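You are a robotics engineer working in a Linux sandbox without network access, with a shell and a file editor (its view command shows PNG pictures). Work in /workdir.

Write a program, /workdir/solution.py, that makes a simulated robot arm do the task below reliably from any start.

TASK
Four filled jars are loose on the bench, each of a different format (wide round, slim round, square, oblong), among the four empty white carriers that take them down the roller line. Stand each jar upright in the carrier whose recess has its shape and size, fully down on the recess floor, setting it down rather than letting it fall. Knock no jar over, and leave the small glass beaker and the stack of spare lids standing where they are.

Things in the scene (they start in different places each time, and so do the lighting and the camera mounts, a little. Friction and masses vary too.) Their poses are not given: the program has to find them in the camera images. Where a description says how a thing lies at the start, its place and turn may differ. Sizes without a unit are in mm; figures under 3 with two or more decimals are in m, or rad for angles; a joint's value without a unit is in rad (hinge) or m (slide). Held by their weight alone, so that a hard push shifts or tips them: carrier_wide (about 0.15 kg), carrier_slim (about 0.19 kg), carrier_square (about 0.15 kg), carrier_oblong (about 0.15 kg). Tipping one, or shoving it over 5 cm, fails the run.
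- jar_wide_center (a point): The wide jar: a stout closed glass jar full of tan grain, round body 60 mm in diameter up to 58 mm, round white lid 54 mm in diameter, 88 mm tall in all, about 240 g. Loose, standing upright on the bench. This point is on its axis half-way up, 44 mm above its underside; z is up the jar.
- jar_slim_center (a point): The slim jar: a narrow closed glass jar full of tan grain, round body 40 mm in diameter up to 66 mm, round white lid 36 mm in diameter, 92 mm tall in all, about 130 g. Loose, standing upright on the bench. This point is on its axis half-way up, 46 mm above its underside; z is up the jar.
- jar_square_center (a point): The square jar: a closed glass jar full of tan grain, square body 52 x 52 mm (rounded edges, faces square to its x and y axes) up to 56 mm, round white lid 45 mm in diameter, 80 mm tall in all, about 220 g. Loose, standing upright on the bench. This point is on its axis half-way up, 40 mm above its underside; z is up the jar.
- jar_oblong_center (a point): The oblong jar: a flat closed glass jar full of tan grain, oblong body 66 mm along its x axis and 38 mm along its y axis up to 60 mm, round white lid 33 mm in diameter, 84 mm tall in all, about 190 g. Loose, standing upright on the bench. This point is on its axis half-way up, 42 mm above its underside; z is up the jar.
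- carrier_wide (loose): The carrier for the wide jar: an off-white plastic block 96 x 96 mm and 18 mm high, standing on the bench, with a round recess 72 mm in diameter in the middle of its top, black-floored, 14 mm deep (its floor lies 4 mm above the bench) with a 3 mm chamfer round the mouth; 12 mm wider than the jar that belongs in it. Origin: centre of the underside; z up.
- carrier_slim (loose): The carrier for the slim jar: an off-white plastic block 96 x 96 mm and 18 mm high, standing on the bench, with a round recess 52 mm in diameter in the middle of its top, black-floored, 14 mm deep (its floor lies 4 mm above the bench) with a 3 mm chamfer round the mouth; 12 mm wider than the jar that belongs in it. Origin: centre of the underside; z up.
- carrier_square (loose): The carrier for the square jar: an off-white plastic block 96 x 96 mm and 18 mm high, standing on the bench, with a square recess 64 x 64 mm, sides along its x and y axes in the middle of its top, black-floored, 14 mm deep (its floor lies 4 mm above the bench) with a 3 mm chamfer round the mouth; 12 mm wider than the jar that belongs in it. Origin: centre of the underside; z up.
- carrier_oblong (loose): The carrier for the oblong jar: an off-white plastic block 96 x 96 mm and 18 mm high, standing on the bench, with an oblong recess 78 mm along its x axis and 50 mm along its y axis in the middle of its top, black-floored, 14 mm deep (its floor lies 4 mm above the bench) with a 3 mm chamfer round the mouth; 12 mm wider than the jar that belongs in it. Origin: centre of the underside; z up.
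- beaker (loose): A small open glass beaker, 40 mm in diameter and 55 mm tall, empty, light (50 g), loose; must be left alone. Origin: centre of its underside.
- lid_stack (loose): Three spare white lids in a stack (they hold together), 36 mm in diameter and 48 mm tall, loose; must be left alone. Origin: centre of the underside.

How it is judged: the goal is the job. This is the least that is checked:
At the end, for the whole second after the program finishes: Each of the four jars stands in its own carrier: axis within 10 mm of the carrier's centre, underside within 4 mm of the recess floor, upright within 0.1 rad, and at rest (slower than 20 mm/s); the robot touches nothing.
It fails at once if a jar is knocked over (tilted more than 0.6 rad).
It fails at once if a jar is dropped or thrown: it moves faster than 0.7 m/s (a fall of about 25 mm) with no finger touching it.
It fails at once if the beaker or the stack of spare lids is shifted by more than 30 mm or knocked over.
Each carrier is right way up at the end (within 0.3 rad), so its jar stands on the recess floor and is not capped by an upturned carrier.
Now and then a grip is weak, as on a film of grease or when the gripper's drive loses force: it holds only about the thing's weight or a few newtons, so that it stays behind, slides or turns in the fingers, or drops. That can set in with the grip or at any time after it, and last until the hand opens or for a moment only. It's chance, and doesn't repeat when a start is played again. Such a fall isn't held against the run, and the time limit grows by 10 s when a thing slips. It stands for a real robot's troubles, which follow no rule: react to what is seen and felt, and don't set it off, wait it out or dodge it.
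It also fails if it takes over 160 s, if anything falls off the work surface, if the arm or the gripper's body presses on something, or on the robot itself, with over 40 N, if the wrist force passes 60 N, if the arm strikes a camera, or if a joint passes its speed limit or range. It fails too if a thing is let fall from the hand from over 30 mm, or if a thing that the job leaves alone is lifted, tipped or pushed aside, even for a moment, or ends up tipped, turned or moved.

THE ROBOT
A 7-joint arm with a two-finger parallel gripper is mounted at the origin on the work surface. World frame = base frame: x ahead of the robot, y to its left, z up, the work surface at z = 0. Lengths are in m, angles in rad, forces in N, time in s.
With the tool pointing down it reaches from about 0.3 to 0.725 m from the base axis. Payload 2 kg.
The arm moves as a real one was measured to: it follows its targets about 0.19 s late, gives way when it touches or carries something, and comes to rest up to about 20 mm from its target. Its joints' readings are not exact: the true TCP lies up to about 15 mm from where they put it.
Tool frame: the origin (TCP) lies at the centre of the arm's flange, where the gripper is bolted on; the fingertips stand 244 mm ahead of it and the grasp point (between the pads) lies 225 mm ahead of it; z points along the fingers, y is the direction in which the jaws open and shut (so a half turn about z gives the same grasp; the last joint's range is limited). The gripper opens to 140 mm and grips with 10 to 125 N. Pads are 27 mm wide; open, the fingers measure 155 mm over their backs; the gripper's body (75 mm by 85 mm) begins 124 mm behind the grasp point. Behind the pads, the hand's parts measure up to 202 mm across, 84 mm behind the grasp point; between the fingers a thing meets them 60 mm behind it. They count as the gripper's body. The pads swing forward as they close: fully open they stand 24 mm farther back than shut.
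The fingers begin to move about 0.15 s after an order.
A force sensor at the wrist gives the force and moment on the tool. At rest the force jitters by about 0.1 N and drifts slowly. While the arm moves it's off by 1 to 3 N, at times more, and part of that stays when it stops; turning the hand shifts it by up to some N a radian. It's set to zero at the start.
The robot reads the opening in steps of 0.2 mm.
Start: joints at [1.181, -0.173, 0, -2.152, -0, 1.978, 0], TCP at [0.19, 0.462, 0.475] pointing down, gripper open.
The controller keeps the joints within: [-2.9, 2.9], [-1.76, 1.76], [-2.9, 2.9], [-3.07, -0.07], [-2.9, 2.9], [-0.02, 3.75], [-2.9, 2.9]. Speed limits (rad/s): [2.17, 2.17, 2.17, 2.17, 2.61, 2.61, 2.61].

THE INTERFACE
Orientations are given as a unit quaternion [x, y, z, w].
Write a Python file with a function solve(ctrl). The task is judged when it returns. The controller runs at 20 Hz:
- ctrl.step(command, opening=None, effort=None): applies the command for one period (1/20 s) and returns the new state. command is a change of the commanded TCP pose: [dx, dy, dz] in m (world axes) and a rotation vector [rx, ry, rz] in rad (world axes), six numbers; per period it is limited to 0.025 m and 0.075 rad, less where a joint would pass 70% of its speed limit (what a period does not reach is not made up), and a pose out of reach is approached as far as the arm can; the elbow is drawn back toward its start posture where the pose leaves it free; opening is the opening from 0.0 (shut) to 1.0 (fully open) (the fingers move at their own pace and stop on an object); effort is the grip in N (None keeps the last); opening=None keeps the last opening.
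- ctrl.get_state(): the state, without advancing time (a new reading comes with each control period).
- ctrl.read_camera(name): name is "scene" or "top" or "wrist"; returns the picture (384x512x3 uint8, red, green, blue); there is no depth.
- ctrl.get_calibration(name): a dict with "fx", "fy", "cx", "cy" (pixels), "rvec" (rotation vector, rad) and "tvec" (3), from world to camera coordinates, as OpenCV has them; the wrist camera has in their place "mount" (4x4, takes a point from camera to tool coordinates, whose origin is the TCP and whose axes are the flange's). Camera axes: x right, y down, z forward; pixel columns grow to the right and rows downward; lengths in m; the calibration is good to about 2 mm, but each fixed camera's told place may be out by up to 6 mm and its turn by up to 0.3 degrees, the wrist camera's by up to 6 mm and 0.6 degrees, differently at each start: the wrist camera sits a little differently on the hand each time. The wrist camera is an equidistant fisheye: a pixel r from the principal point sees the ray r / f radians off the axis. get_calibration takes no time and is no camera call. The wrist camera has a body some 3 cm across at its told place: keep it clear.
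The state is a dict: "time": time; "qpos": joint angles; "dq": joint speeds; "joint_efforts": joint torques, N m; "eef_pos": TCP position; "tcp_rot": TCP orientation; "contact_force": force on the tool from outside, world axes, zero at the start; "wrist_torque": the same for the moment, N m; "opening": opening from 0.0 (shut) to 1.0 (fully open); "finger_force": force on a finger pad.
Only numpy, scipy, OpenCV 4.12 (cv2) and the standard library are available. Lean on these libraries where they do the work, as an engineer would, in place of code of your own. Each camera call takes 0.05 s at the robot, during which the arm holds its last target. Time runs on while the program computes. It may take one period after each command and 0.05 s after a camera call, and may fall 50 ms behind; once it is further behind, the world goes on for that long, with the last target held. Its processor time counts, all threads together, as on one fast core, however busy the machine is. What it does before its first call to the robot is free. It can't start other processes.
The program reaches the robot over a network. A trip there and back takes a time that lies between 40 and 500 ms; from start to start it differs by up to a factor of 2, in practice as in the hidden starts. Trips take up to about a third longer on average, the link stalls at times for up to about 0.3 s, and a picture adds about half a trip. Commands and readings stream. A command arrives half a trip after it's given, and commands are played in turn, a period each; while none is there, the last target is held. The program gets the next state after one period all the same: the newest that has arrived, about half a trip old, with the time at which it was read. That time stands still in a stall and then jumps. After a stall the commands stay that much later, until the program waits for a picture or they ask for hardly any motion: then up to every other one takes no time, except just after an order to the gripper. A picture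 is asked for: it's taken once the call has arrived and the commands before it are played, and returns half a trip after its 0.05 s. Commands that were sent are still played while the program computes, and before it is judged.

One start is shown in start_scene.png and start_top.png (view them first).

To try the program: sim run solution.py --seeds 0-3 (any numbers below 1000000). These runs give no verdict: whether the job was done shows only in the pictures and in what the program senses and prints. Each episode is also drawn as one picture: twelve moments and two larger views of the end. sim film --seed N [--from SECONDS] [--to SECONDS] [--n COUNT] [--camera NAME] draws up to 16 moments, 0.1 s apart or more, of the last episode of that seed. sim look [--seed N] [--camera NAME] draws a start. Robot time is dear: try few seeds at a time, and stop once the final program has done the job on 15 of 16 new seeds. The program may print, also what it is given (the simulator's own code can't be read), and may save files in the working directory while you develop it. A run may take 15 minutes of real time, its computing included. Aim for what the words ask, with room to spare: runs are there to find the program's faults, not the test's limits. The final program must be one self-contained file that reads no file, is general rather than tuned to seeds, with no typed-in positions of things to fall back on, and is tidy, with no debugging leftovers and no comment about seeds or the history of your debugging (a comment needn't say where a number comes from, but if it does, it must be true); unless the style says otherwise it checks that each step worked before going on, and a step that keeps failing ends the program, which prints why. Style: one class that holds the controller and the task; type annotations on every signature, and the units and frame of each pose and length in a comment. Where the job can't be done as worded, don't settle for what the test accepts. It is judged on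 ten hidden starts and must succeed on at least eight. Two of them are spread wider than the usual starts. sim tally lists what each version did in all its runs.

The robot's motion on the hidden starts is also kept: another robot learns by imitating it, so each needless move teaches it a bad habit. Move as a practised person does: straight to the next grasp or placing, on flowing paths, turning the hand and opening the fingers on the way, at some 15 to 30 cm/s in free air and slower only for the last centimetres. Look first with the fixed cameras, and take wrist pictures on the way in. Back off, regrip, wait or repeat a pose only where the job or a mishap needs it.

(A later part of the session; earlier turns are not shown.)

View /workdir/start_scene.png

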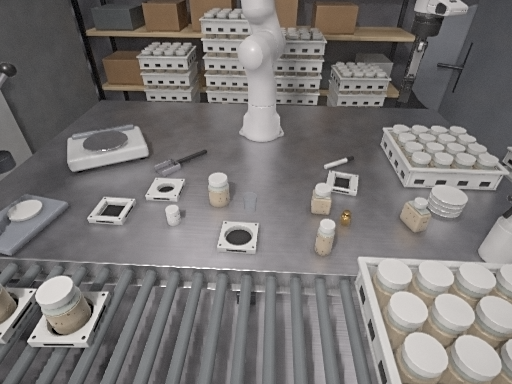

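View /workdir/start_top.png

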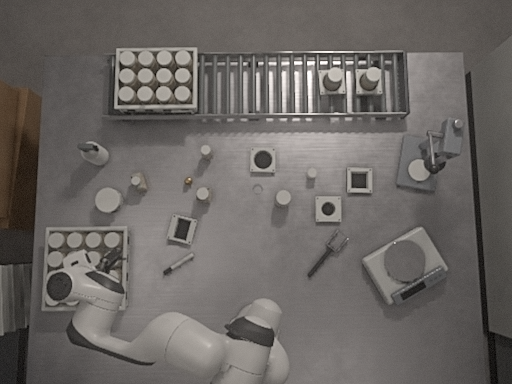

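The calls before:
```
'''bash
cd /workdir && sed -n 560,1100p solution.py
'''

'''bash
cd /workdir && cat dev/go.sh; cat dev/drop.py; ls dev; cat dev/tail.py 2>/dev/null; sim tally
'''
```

```text
        for pose in resting_poses(place, carriers):
            give = 0.0 if pose[2, 2] > 0.999 else 1.0
            sigma = (0.004, 0.004, 0.003 * give, 0.08 * give, 0.08 * give, 0.1)
            rough = fit(turned(Thing(kind, pose), step=np.pi / 8), views, level_shifts(0.018, 0.003), jars, sigma)
            fine = fit(turned(rough, 0.2, 0.1), views, level_shifts(0.002, 0.001), jars, sigma)
            best = max(best, fine, key=lambda thing: thing.score)
    return best


def find_held(guess: Thing, view: View) -> Thing:
    """The jar between the pads, where it was or wherever it has slid or swung to; hand frame."""
    sigma = (0.002, 0.001, 0.003, 0.003, 0.02, 0.05 if symmetry(guess.kind) else 0.0)
    across = span(0.007, 0.001), span(0.001, 0.001)
    still = fit([guess], [view], grid(*across, span(0.006, 0.002)), sigma=sigma)
    if still.score > 0.48:
        return still
    swung = [Thing(guess.kind, rigid(Rotation.from_rotvec([0, swing, 0]), (0, 0, 0)) @ guess.pose)
             for swing in span(0.3, 0.1)]
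    slid = fit(swung, [view], grid(across[0], [0], np.arange(-0.048, 0.02, 0.002)), sigma=sigma)
    return slid if slid.score > still.score + 0.05 else still


def find_bystanders(views: Sequence[View], jars: Sequence[Thing], carriers: Sequence[Thing]) -> list[Thing]:
    """Whatever small things (map frame) stand close enough to a jar to be in a finger's way.

    The beaker hardly shows, so a faint likeness of it counts too.
    """
    found: list[Thing] = []
    free = bench_gaps([*jars, *carriers]) > 0.03
    for jar in jars:
        cells = BENCH[free & (gap_to(jar, BENCH) < 0.065)]
        for kind, least in (("brass_weight", 0.4), ("lid_stack", 0.45), ("beaker", 0.25)):
            trial = Thing(kind, upright(jar.pose[:3, 3]))
            thing = fit([trial], views, cells - jar.pose[:3, 3]) if len(cells) else trial
            if thing.score > least:
                found.append(thing)
                cells = cells[gap_to(thing, cells) > 0.03]
    return found


# ---------------------------------------------------------------- paths

PERIOD = 0.05        # s
CRUISE_SPEED = 0.28  # m/s
CLIMB_SPEED = 0.2    # m/s
CREEP_SPEED = 0.03   # m/s
TURN_SPEED = 1.1     # rad/s


def ease(duration: float, ramp: int) -> Array:
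    """Progress from 0 to 1 by periods: a duration (s) at full speed, smoothed over a ramp (periods)."""
    speed = np.convolve(np.ones(max(int(np.ceil(duration / PERIOD)), 1)), np.hanning(ramp + 2)[1:-1])
    return np.cumsum(speed) / speed.sum()


def delayed(progress: Array, delay: int, length: int) -> Array:
    """Progress begun after a delay and held at its end, over a length (both in periods)."""
    return np.r_[np.zeros(delay), progress, np.ones(length)][:length]


def arc(start: Array, goal: Array, lowest: Callable[[Array], Array]) -> Array:
    """Stances, a period apart, that rise, cross and come down in one sweep; m, map frame.

    lowest gives the least safe z for points on the way. The three motions overlap as far as it lets them.
    """
    change = goal - start
    across = ease(max(np.linalg.norm(change[:2]) / CRUISE_SPEED, np.abs(change[3:]).max() / TURN_SPEED), 12)
    line = start + np.r_[0, across][:, None] * change
    floor = lowest(line[:, :3])
    apex = max(floor.max() + 0.008, start[2], goal[2] + 0.015)
    rise, fall = ease((apex - start[2]) / CLIMB_SPEED, 7), ease((apex - goal[2]) / CLIMB_SPEED, 9)
    for wait in range(len(rise) + 1):
        length = wait + len(across)
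        heights = start[2] + (apex - start[2]) * delayed(rise, 0, length)
        if (heights[wait:] >= floor[1:]).all():
            break
    for tail in range(4, len(rise) + len(fall) + 5):
        length = max(wait + len(across) + tail, len(rise), len(fall))
        heights = (start[2] + (apex - start[2]) * delayed(rise, 0, length)
                   + (goal[2] - apex) * delayed(fall, length - len(fall), length))
        if (heights[wait:wait + len(across)] >= floor[1:]).all():
            break
    path = start + delayed(across, wait, length)[:, None] * change
    path[:, 2] = heights
    return path


# ---------------------------------------------------------------- grasps

WRIST_RANGE = 1.9  # rad, most that the hand's yaw may differ from the bearing of its place


def bearing(thing: Thing) -> float:
    """The direction (rad, map frame) of a thing from the robot's base."""
    return float(np.arctan2(thing.pose[1, 3], thing.pose[0, 3]))


def grip_width(jar: Thing, yaw: float) -> float:
    """The width (m) of a jar's body between the pads of a hand at a yaw (rad, map frame)."""
    body = SOLIDS[jar.kind][0]
    return 2 * (body.half_y if abs(wrap(yaw - yaw_of(jar.pose), np.pi)) < np.pi / 4 else body.half_x)


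def grasp_stance(jar: Thing, yaw: float, height: float) -> Array:
    """The hand's stance (m, rad, map frame) at a yaw (rad) on a jar's axis, a height (m) up it."""
    return stance_of(jar.pose @ upright((0, 0, height), yaw - yaw_of(jar.pose)))


def placing_yaw(carrier: Thing, kind: str, turn: float, yaw: float) -> float:
    """The hand's yaw (rad, map frame), nearest a given one, that fits a jar held at a turn (rad, hand frame)."""
    if not symmetry(kind):
        return float(np.clip(yaw, bearing(carrier) - 1.0, bearing(carrier) + 1.0))
    yaws = yaw_of(carrier.pose) - turn + span(3 * np.pi, symmetry(kind))
    yaws = yaws[np.abs(yaws - bearing(carrier)) < WRIST_RANGE + 0.1]
    return float(yaws[np.abs(yaws - yaw).argmin()])


# ---------------------------------------------------------------- the task

LAG = 0.33           # s from a command to the reading that shows it: the arm and the link
PICTURE_AGE = 0.1    # s from a picture to the reading that comes with it
DROOP = 0.0035       # m that the hand stays inside and below its target when coming down
GRIP = 40.0          # N
GRIP_HEIGHT = 0.038  # m, jar frame: z of the hand's origin in a grasp
FINGER_ROOM = 0.009  # m between each open pad and the jar
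HEADROOM = 0.015     # m kept above whatever the hand or its jar passes over
OVERRUN = 0.012      # m that the hand goes on below its goal, feeling for the ground
SEEN = 0.25          # least score of an outline that counts as found
ATTEMPTS = 4


class Mishap(Exception):
    """A step did not work."""


class JarLoader:
    """The arm's controller and the task."""

    def __init__(self, ctrl: Any) -> None:
        self.ctrl = ctrl
        self.lenses = {name: ctrl.get_calibration(name) for name in ("top", "scene", "wrist")}
        self.state = ctrl.get_state()
        self.command = self.reading()      # stance, arm frame: the controller's target
        self.commands = [(self.state["time"], self.command)]  # (s, stance in the arm frame)
        self.readings = list(self.commands)                   # the same, as measured
        self.droop = np.zeros(6)           # stance: how far the arm stays short of its target
        self.correction = np.zeros(6)      # stance: the map frame's less the arm frame's
        self.mount_shifts = grid(span(0.009, 0.001), span(0.009, 0.001), span(0.01, 0.002))  # m, hand frame
        self.mount_votes = np.zeros(len(self.mount_shifts))
        self.things: dict[str, Thing] = {}  # carriers and standing jars, map frame
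        self.scene_pose = np.eye(4)         # m, map frame: the scene camera, as the carriers show it
        self.bystanders: list[Thing] = []   # map frame
        self.held: Thing | None = None      # hand frame

    # ------------------------------------------------------------ the arm

    def reading(self) -> Array:
        """The hand's measured stance (m, rad, arm frame)."""
        return stance_of(rigid(Rotation.from_quat(self.state["tcp_rot"]), self.state["eef_pos"]) @ HAND_IN_TOOL)

    def stance(self) -> Array:
        """The hand's measured stance (m, rad, map frame)."""
        return self.reading() + self.correction

    def aim(self) -> Array:
        """The stance (m, rad, map frame) at which the commands so far should leave the hand."""
        return self.command - self.droop + self.correction

    def gap(self) -> float:
        """The distance (m) between the pads."""
        return self.state["opening"] * FULL_GAP

    def record(self, state: dict[str, Any]) -> None:
        """Take in a new state."""
        self.state = state
        if state["time"] > self.readings[-1][0]:
            self.readings.append((state["time"], self.reading()))

    def step(self, change: Array | float = 0.0, gap: float | None = None) -> None:
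        """Change the commanded stance (m, rad, arm frame) for a period, and order a gap (m)."""
        before, self.command = pose_of(self.command) @ TOOL_IN_HAND, self.command + change
        after = pose_of(self.command) @ TOOL_IN_HAND
        now = max(self.commands[-1][0] + PERIOD, self.state["time"])
        self.commands += [(now - PERIOD, self.command - change), (now, self.command)]
        turn = Rotation.from_matrix(after[:3, :3] @ before[:3, :3].T).as_rotvec()
        opening = None if gap is None else gap / FULL_GAP
        self.record(self.ctrl.step(np.r_[after[:3, 3] - before[:3, 3], turn], opening, GRIP))

    def command_at(self, time: float) -> Array:
        """The stance (m, rad, arm frame) that was commanded at a recent time (s)."""
        times, stances = zip(*self.commands[-60:])
        return np.array([np.interp(time, times, values) for values in np.transpose(stances)])

    def update_droop(self) -> None:
        """Learn what friction and load hold back in x, y, z and yaw, trusting slow axes most."""
        then = self.state["time"] - LAG
        speed = (self.command_at(then + 0.1) - self.command_at(then - 0.1)) / 0.2
        trust = (0.09, 0.09, 0.2, 0.15, 0, 0) / (1 + (speed / (0.03, 0.03, 0.015, 0.1, 1, 1)) ** 2)
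        self.droop += trust * (self.command_at(then) - self.reading() - self.droop)

    def lowest(self, points: Array, start: Array, goal: Array) -> Array:
        """The least safe z of the hand at points between a start and a goal; m, map frame."""
        def near(end: Array, distance: float) -> Array:
            """Which points lie within a level distance (m) of an end of the way."""
            return np.linalg.norm(points[:, :2] - end[:2], axis=1) < distance

        hang = -self.held.pose[2, 3] if self.held else 0.0
        floor = np.full(len(points), height_of("beaker") + HEADROOM + hang)
        for jar in self.standing_jars():
            top = jar.pose[2, 3] + height_of(jar.kind) + HEADROOM + hang
            floor = np.where(gap_to(jar, points) < 0.065, np.maximum(floor, top), floor)
        floor[near(goal, 0.012)] = np.minimum(floor[near(goal, 0.012)], goal[2])
        floor[near(start, 0.004)] = np.minimum(floor[near(start, 0.004)], start[2])
        return floor - 1e-6

    def travel(self, goal: Array, gap: float | None = None) -> None:
        """Sweep to a stance (m, rad, map frame), setting a gap (m) once clear of the start."""
        self.droop = np.r_[DROOP * goal[:2] / np.linalg.norm(goal[:2]), DROOP, 0, 0, 0]
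        start = self.aim()
        for stance in arc(start, goal, lambda points: self.lowest(points, start, goal)):
            leaving = np.linalg.norm(stance[:2] - start[:2]) < 0.012
            self.step(stance - self.aim(), None if leaving and stance[2] < goal[2] else gap)
            if self.lost():
                raise Mishap("it slipped out of the fingers")
            if leaving and self.weak():
                raise Mishap("the grip is too weak to lift it")

    def descend(self, goal: Array, gate: float, force: float, feel: bool = False) -> bool:
        """Servo down to a stance (m, rad, map frame); True if a force (N) from below stopped it.

        The hand stays above z = gate (m) until it is lined up. An empty hand comes in along its
        fingers. To feel for the ground, it creeps on past the goal.
        """
        unloaded = self.state["contact_force"][2]
        limit = np.array([0.08, 0.08, 0.15, 0.6, 0.3, 0.3])  # m/s, rad/s
        axis = np.array([0, 0, 1.0]) if self.held else pose_of(goal)[:3, 2]
        lean = np.r_[axis[:2] / axis[2], 0, 0, 0, 0]
        velocity, lined_up = np.zeros(6), False
        for count in range(160):
            self.update_droop()
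            error, miss = (goal + lean * (hand[2] - goal[2]) - hand for hand in (self.aim(), self.stance()))
            off = max(np.linalg.norm(miss[:2]), 2 * np.linalg.norm(error[:2]), 0.06 * abs(miss[3]))
            lined_up = lined_up or off < 0.005 + 0.00005 * count
            drop = self.aim()[2] - (goal[2] if lined_up else max(gate, goal[2]))
            if lined_up and (min(miss[2], -drop) > OVERRUN if feel else abs(drop) < 0.001):
                return False
            wanted = np.clip(6 * error, -limit, limit)
            wanted[2] = -np.clip(min(np.sqrt(0.6 * abs(drop)), 10 * drop), -0.03, limit[2])
            if lined_up and feel:
                wanted[2] = min(wanted[2], -CREEP_SPEED)
            velocity += np.clip(wanted + lean * wanted[2] - velocity, -limit / 3, limit / 3)
            self.step(velocity * PERIOD)
            if self.lost():
                raise Mishap("it slipped out of the fingers")
            if self.state["contact_force"][2] - unloaded > force:
                return True
        raise Mishap("the hand would not settle over its goal")

    def weak(self) -> bool:
        """Whether the grip on the held jar has lost force."""
        return self.held is not None and self.state["finger_force"] < 0.65 * GRIP

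    def lost(self) -> bool:
        """Whether the held jar has left the fingers: they have closed past its lid."""
        return self.held is not None and self.gap() < 2 * SOLIDS[self.held.kind][1].half_x - 0.006

    def rise(self, height: float) -> None:
        """Take the hand straight up to z = height (m, map frame) and let it arrive."""
        climb = max(height - self.aim()[2], 0)
        for share in np.diff(ease(climb / CLIMB_SPEED, 7), prepend=0):
            self.step(np.array([0, 0, share * climb, 0, 0, 0]))
        for _ in range(5):
            self.step()

    # ------------------------------------------------------------ the cameras

    def picture(self, name: str) -> Array:
        """A picture from one of the cameras."""
        picture = self.ctrl.read_camera(name)
        self.record(self.ctrl.get_state())
        return picture

    def fixed_view(self, name: str) -> View:
        """A view (map frame) from a fixed camera, at its told place."""
        lens = self.lenses[name]
        pose = np.linalg.inv(rigid(Rotation.from_rotvec(lens["rvec"]), lens["tvec"]))
        return make_view(self.picture(name), lens, pose)

    def wrist_view(self) -> tuple[View, Array]:
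        """A wrist view (hand frame) and the hand's stance (m, rad, arm frame) when it was taken.

        The open fingertips, whose place is known, show where the camera really sits on the hand.
        """
        lens, gap = self.lenses["wrist"], self.gap()
        view = make_view(self.picture("wrist"), lens, TOOL_IN_HAND @ lens["mount"])
        if not self.held and abs(self.gap() - gap) < 0.0005:
            self.mount_votes += match([(view, fingertip_outline(self.gap()))], self.mount_shifts)
        view.pose = upright(-self.mount_shifts[self.mount_votes.argmax()]) @ view.pose
        for part in gripper_parts(self.gap()):
            cv2.fillConvexPoly(view.clear, cv2.convexHull(project(view, part).astype(np.int32)), 0)
        times, stances = zip(*self.readings[-4:])
        return view, PchipInterpolator(times, stances)(times[-1] - PICTURE_AGE)

    def standing_jars(self) -> list[Thing]:
        """The jars (map frame) that are not in the hand."""
        return [thing for kind, thing in self.things.items() if kind in JARS]

    def all_jars(self) -> list[Thing]:
        """The standing jars and the held one (map frame)."""
        held = [Thing(self.held.kind, pose_of(self.stance()) @ self.held.pose)] if self.held else []
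        return self.standing_jars() + held

    def survey(self) -> None:
        """Map the bench with the fixed cameras."""
        for _ in range(ATTEMPTS):
            top, scene = self.fixed_view("top"), self.fixed_view("scene")
            carriers = find_carriers(top)
            rows = np.vstack([outline(carrier, scene) for carrier in carriers])
            scene, _ = register(scene, rows, level_shifts(0.03, 0.003), rows[:, :3].mean(axis=0),
                                (0.004, 0.004, 0.002, 0.003, 0.003, 0.005))
            jars = find_jars(top, scene, carriers)
            missing = [thing.kind for thing in carriers + jars if thing.score < 0.18]
            if not missing:
                self.scene_pose = scene.pose
                self.things = {thing.kind: thing for thing in carriers + jars}
                self.bystanders = find_bystanders([top, scene], jars, carriers)
                return
        raise Mishap("could not find " + ", ".join(missing))

    def look(self, unmapped: Sequence[Thing] = ()) -> View:
        """Take a wrist view (map frame), and from it locate the hand in the map and its jar in the hand.

        unmapped are further jars (map frame) that hide things.
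        """
        view, reading = self.wrist_view()
        if self.held:
            self.held = find_held(self.held, view)
        camera, hand = view.pose, pose_of(reading + self.correction)
        view = replace(view, pose=hand @ camera)
        jars = [*self.all_jars(), *unmapped]
        rows = np.vstack([outline(thing, view, jars) for thing in self.things.values()])
        reach = 0.021 if self.correction.any() else 0.033
        shifts = grid(span(reach, 0.003), span(reach, 0.003), span(reach / 2, 0.005))
        sigma = (0.004, 0.004, 0.004, 0.01, 0.01, 0.01)
        located, score = register(view, rows, shifts, hand[:3, 3] * (1, 1, 0), sigma)
        if score < SEEN:
            return view
        self.correction = stance_of(located.pose @ np.linalg.inv(camera)) - reading
        return located

    def look_at(self, kind: str) -> Thing:
        """Take a wrist view and refine the pose of the thing below the hand (map frame)."""
        view = self.look()
        thing = fit(turned(self.things[kind], 0.8 if kind in JARS else 0.2), [view], level_shifts(0.009, 0.0015),
                    self.all_jars())
        thing = fit(turned(thing, 0.1, 0.05), [view], level_shifts(0.001, 0.001), self.all_jars())
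        if thing.score < SEEN:
            raise Mishap(f"the wrist camera did not find {kind}")
        self.things[kind] = thing
        return thing

    # ------------------------------------------------------------ planning

    def next_jar(self, loose: Sequence[str]) -> str:
        """The first jar of the shortest round."""
        def empty_way(order: Sequence[str]) -> float:
            """The length (m) of the empty hand's moves."""
            starts = [self.stance()[:2]] + [self.things[CARRIER_OF[kind]].pose[:2, 3] for kind in order]
            return sum(np.linalg.norm(self.things[kind].pose[:2, 3] - start) for kind, start in zip(order, starts))

        return min(itertools.permutations(loose), key=empty_way)[0]

    def crowding(self, jar: Thing, yaw: float) -> float:
        """A cost for open fingers near other things, with the hand at a yaw (rad, map frame) round a jar."""
        side = grip_width(jar, yaw) / 2 + FINGER_ROOM + PAD_THICKNESS
        backs = apply(upright(jar.pose[:3, 3], yaw), grid([-PAD_HALF, 0, PAD_HALF], [-side, side], [0]))
        wanted = [(thing, 0.025) for thing in self.bystanders]
        wanted += [(thing, 0.04) for thing in self.standing_jars() if thing.kind != jar.kind]  # they reach the links
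        return sum(max(room - gap_to(thing, backs).min(), 0) / 0.008 for thing, room in wanted)

    def choose_yaw(self, jar: Thing, carrier: Thing) -> float:
        """The hand's yaw (rad, map frame) for a grasp: room for the fingers and little turning."""
        def cost(yaw: float) -> float:
            """Turning (rad) to the jar and on to the carrier, and crowding at the jar."""
            onward = placing_yaw(carrier, jar.kind, yaw_of(jar.pose) - yaw, yaw)
            return (abs(yaw - self.stance()[3]) + abs(onward - yaw) + 0.6 * abs(yaw - bearing(jar))
                    + 0.6 * abs(onward - bearing(carrier)) + self.crowding(jar, yaw) + 20 * grip_width(jar, yaw))

        pitch = np.pi / 2 if symmetry(jar.kind) else np.pi / 18
        yaws = yaw_of(jar.pose) + span(2 * np.pi, pitch)
        return float(min(yaws[np.abs(yaws - bearing(jar)) < WRIST_RANGE], key=cost))

    # ------------------------------------------------------------ the steps

    def pick(self, kind: str) -> None:
        """Grasp a jar by its body, from above or from where the fingers already stand round it."""
        jar = self.things[kind]
        seat = np.linalg.inv(pose_of(self.stance())) @ jar.pose
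        if np.linalg.norm(seat[:2, 3]) < 0.012 and -seat[2, 3] < height_of(kind):
            yaw, gate = self.stance()[3], self.aim()[2]
        else:
            yaw = self.choose_yaw(jar, self.things[CARRIER_OF[kind]])
            self.travel(grasp_stance(jar, yaw, height_of(kind) + 0.04), grip_width(jar, yaw) + 2 * FINGER_ROOM)
            jar = self.look_at(kind)
            gate = jar.pose[2, 3] + height_of(kind) + 0.004
        yaw += wrap(yaw_of(jar.pose) - yaw, np.pi / 2 if symmetry(kind) else 0.0)
        if self.descend(grasp_stance(jar, yaw, GRIP_HEIGHT), gate, 8.0):
            raise Mishap("a finger came down on something")
        self.close(grip_width(jar, yaw))
        seat = np.linalg.inv(pose_of(self.stance())) @ self.things.pop(kind).pose
        square_to_pads = yaw_of(seat) - wrap(yaw_of(seat), np.pi / 2)
        self.held = Thing(kind, upright(seat[:3, 3] * (1, 0, 1), square_to_pads))

    def close(self, width: float) -> None:
        """Close the fingers gently on a jar of this width (m)."""
        for gap in np.linspace(self.gap(), width - 0.004, 6)[1:]:
            self.step(gap=gap)
        for _ in range(16):
            self.step(gap=0.0)
            if self.state["finger_force"] > 0.8 * GRIP:
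                break
        if abs(self.gap() - width) > 0.007:
            raise Mishap(f"the fingers closed to {1000 * self.gap():.0f} mm, not {1000 * width:.0f} mm")

    def seated_stance(self, carrier: Thing) -> Array:
        """The hand's stance (m, rad, map frame) with the held jar on the carrier's floor."""
        turn = yaw_of(self.held.pose)
        yaw = placing_yaw(carrier, self.held.kind, turn, self.aim()[3])
        return stance_of(upright(carrier.pose[:3, 3] + (0, 0, FLOOR), yaw + turn) @ np.linalg.inv(self.held.pose))

    def place(self) -> None:
        """Set the held jar down in its carrier and let go."""
        kind = self.held.kind
        for _ in range(ATTEMPTS):
            self.travel(self.seated_stance(self.things[CARRIER_OF[kind]]) + (0, 0, 0.05, 0, 0, 0))
            goal = self.seated_stance(self.look_at(CARRIER_OF[kind]))
            touched = self.descend(goal, goal[2] + 0.02, 3.0, feel=True)
            if touched and self.stance()[2] - goal[2] < 0.006:
                self.release(FLOOR)
                if not self.seated(kind):
                    raise Mishap("it is not in its recess")
                return
            if not touched or self.weak():
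                self.open()
                raise Mishap("it slid in the fingers as it was set down")
            print(f"{kind} stopped short of the recess floor; trying again")
        raise Mishap("it would not go down into its recess")

    def open(self) -> None:
        """Stop pressing down on the held jar and open the fingers."""
        gap, self.held = self.gap() + 2 * FINGER_ROOM, None
        self.droop[2] = DROOP / 2
        relief = np.array([0, 0, self.stance()[2] - self.aim()[2], 0, 0, 0])
        for share in (0.4, 0.4, 0.2, 0.0):
            self.step(share * relief, gap)

    def release(self, ground: float) -> None:
        """Let go of a jar set down at z = ground (m, map frame), and see where it stands."""
        pose = pose_of(self.stance()) @ self.held.pose
        jar = Thing(self.held.kind, upright((*pose[:2, 3], ground), yaw_of(pose)))
        self.open()
        jar = fit([jar], [self.look([jar])], level_shifts(0.009, 0.001), sigma=(0.003, 0.003, 0.002, 0, 0, 0.05))
        if jar.score < SEEN:
            raise Mishap("it is not where it was set down")
        jar.pose[2, 3] = ground
        self.things[jar.kind] = jar

    def seated(self, kind: str) -> bool:
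        """Whether a jar was last seen upright on the floor of its own recess."""
        pose = np.linalg.inv(self.things[CARRIER_OF[kind]].pose) @ self.things[kind].pose
        return bool(np.linalg.norm(pose[:2, 3]) < 0.009 and pose[2, 3] < FLOOR + 0.003 and pose[2, 2] > 0.996)

    def put_back(self, origin: Thing) -> None:
        """Set the held jar down where it stood (map frame)."""
        goal = grasp_stance(origin, self.aim()[3], GRIP_HEIGHT + OVERRUN - 0.002)
        if np.linalg.norm(goal[:2] - self.aim()[:2]) > 0.025:
            self.travel(goal + (0, 0, 0.06, 0, 0, 0))
            self.look()
        self.descend(goal, self.aim()[2], 4.0, feel=True)
        self.release(origin.pose[2, 3])

    def find_again(self, kind: str) -> None:
        """Rise clear of a jar that is not where it should be, and look for it."""
        self.held = None
        self.things.pop(kind, None)
        gap = max(self.gap(), 2 * SOLIDS[kind][0].half_y + 2 * FINGER_ROOM)
        for _ in range(4):
            self.step(gap=gap)
        self.rise(0.15)
        views = [self.look(), replace(self.fixed_view("scene"), pose=self.scene_pose)]
        jar = find_stray(kind, self.stance()[:3], views, list(self.things.values()))
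        if jar.score < 0.3:
            raise Mishap(f"{kind} is not standing near the hand; it has probably fallen over")
        self.things[kind] = jar
        carrier = self.things[CARRIER_OF[kind]]
        if gap_to(carrier, jar.pose[:3, 3]) < 0.04:  # the jar may have nudged it
            self.things[carrier.kind] = fit(turned(carrier, 0.2, 0.1), views, level_shifts(0.015, 0.0015),
                                            self.standing_jars())

    def recover(self, origin: Thing) -> None:
        """Get a jar that stood as given (map frame) safely standing and known again after a mishap."""
        if self.held and not self.lost():
            try:
                self.put_back(origin)
                return
            except Mishap as mishap:
                print(f"{origin.kind}: {mishap}")
        self.find_again(origin.kind)

    def run(self) -> None:
        """Do the job."""
        self.wrist_view()
        self.survey()
        failures = dict.fromkeys(JARS, 0)
        while loose := [kind for kind in JARS if not self.seated(kind)]:
            kind = self.next_jar(loose)
            origin = self.things[kind]
            try:
                self.pick(kind)
                self.place()
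                offset = self.things[kind].pose[:2, 3] - self.things[CARRIER_OF[kind]].pose[:2, 3]
                print(f"{kind} seated at {self.state['time']:.1f} s, {1000 * np.linalg.norm(offset):.1f} mm off centre")
            except Mishap as mishap:
                print(f"{kind} at {self.state['time']:.1f} s: {mishap}")
                failures[kind] += 1
                self.recover(origin)
                if failures[kind] == ATTEMPTS:
                    raise Mishap(f"{kind} failed {ATTEMPTS} times") from mishap
        self.rise(0.125)
        print("All four jars stand in their carriers.")


def solve(ctrl: Any) -> None:
    """Stand each jar in its carrier, or print why not."""
    try:
        JarLoader(ctrl).run()
    except Mishap as mishap:
        print(f"Stopped: {mishap}.")
```

```text
#!/bin/bash
cd /workdir; cat solution.py dev/tail.py $2 > dev/run.py; sim run dev/run.py --seeds $1 | tee dev/last.txt
awk '/^seed [0-9]+:/{s=$2; sub(":","",s)} /LOG/{system("mv data/log_"$2".pkl data/run_"s".pkl")}' dev/last.txt

_Base=_Dev
class _Dev(_Base):
    done=set();cnt=0;trig=None
    def descend(self,goal,gate,force,feel=False):
        if self.held and self.held.kind not in self.done and gate-goal[2]==0.02 or (self.held and self.held.kind not in self.done and abs(gate-goal[2]-.02)<1e-6):
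            self.done.add(self.held.kind);r=np.random.default_rng(int(self.state['time']*1000));a=r.uniform(0,6.28);d=r.uniform(.008,.018)
            goal=goal+np.r_[d*np.cos(a),d*np.sin(a),0,0,0,0];self.trig=goal[2]+.018;print('OFFSET %.1f'%(d*1e3))
        return super().descend(goal,gate,force,feel)
    def step(self,change=0.0,gap=None):
        if self.trig and self.aim()[2]<self.trig:
            self.trig=None;self.cnt=1;self._g=self.gap()+.012
            for _ in range(3): super().step()
            for _ in range(8): super().step(0.0,self._g)
            raise Mishap('forced')
        super().step(change,gap)
    def recover(self,o): self.find_again(o.kind); t=self.things[o.kind];print('AGAIN %.2f'%t.score,np.round((t.pose-self.things[CARRIER_OF[o.kind]].pose)[:3,3]*1e3),'tilt %.2f'%np.arccos(min(t.pose[2,2],1)))
a1.py
a2.py
click.py
drop.py
go.sh
last.txt
probe.py
probe2.py
run.py
show.py
t1.py
t2.py
t3.py
t4.py
t5.py
t6.py
t7.py
t8.py
tail.py
tr.py
v1.py
v2.py
vision.py


# ---- dev logging
import pickle as _pk, time as _tm, uuid as _uu, traceback as _tb
_LOG=dict(steps=[],pics=[],looks=[])
class _Dev(JarLoader):
    def step(self,change=0.0,gap=None):
        w=self.weak();super().step(change,gap)
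        if w!=self.weak(): print('%.2f WEAK'%self.state['time'],not w,'%.1f %.1f'%(self.state['finger_force'],self.gap()*1e3))
        _LOG['steps'].append(dict(self.state,cmd=self.command.copy(),rd=self.reading(),corr=self.correction.copy(),droop=self.droop.copy(),held=self.held and self.held.kind,gapcmd=gap))
    def picture(self,name):
        p=super().picture(name);_LOG['pics'].append((name,p,dict(self.state),len(_LOG['steps'])));return p
    def wrist_view(self):
        v,r=super().wrist_view();self._v=(v.pose.copy(),r,self.gap());return v,r
    def _snap(self,tag):
        _LOG['looks'].append(dict(tag=tag,pic=len(_LOG['pics'])-1,cam=self._v[0],rd=self._v[1],gap=self._v[2],corr=self.correction.copy(),things={k:(t.pose,t.score) for k,t in self.things.items()},held=self.held and (self.held.kind,self.held.pose,self.held.score)))
    def look_at(self,kind,*a,**k):
        old=self.things[kind].pose;h=self.held
        try: t=super().look_at(kind,*a,**k)
        finally: self._snap(kind)
        with np.printoptions(precision=1,suppress=True):
            print('%.1f look'%self.state['time'],kind,'%.2f'%t.score,'moved',(t.pose-old)[:2,3]*1e3,'%.1f'%np.degrees(wrap(yaw_of(t.pose)-yaw_of(old),np.pi)),'corr',self.correction[:3]*1e3,np.degrees(self.correction[3:]),
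              *(('held %.2f'%self.held.score,h.pose[:3,3]*1e3,self.held.pose[:3,3]*1e3,np.degrees(stance_of(self.held.pose)[3:]),'gap %.1f'%(self.gap()*1e3)) if self.held else ('mount',self.mount_shifts[self.mount_votes.argmax()]*1e3)))
        return t
    def descend(self,goal,*a,**k):
        t0=self.state['time'];r=super().descend(goal,*a,**k);e=self.stance()-goal
        with np.printoptions(precision=1,suppress=True): print('   descend %.2fs'%(self.state['time']-t0),r,e[:3]*1e3,np.degrees(e[3:]))
        _LOG['steps'][-1]['goal']=goal
        return r
    def release(self,*a,**k):
        try: return super().release(*a,**k)
        finally: self._snap('release')
    def find_again(self,*a,**k):
        try: return super().find_again(*a,**k)
        finally: self._snap('again');_LOG['looks'][-1]['pic']=max(i for i,p in enumerate(_LOG['pics']) if p[0]=='wrist');_LOG['scene_pose']=self.scene_pose
def solve(ctrl):
    d=_Dev(ctrl);_LOG['cal']=d.lenses
    try: d.run()
    except Exception: print(_tb.format_exc()[-700:])
    for n in('top','scene'): d.picture(n)
    i=_uu.uuid4().hex[:8];print('LOG',i);_pk.dump(_LOG,open(f'/workdir/data/log_{i}.pkl','wb'))
version 1, dev/probe.py: 2 runs, on seeds 0-1; peak wrist force 0 N, highest fall 0 mm, largest shift of a thing to be left alone 0 mm
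version 2, dev/probe2.py: 1 runs, on seeds 0; peak wrist force 12 N, highest fall 0 mm, largest shift of a thing to be left alone 0 mm
version 3, dev/probe.py: 16 runs, on seeds 2-17; peak wrist force 0 N, highest fall 0 mm, largest shift of a thing to be left alone 0 mm
version 4, dev/run.py: 1 runs, on seeds 0; peak wrist force 10 N, highest fall 0 mm, largest shift of a thing to be left alone 0 mm
version 5, dev/run.py: 3 runs, on seeds 0-2; peak wrist force 15 N, highest fall 0 mm, largest shift of a thing to be left alone 0 mm
version 6, dev/run.py: 4 runs, on seeds 3-6; peak wrist force 9 N, highest fall 0 mm, largest shift of a thing to be left alone 0 mm
version 7, dev/run.py: 3 runs, on seeds 7-9; peak wrist force 6 N, highest fall 56 mm, largest shift of a thing to be left alone 0 mm
version 8, dev/run.py: 4 runs, on seeds 7-10; peak wrist force 11 N, highest fall 0 mm, largest shift of a thing to be left alone 0 mm
version 9, dev/run.py: 2 runs, on seeds 11-12; peak wrist force 8 N, highest fall 33 mm, largest shift of a thing to be left alone 0 mm
The program as it stands hasn't run.
```

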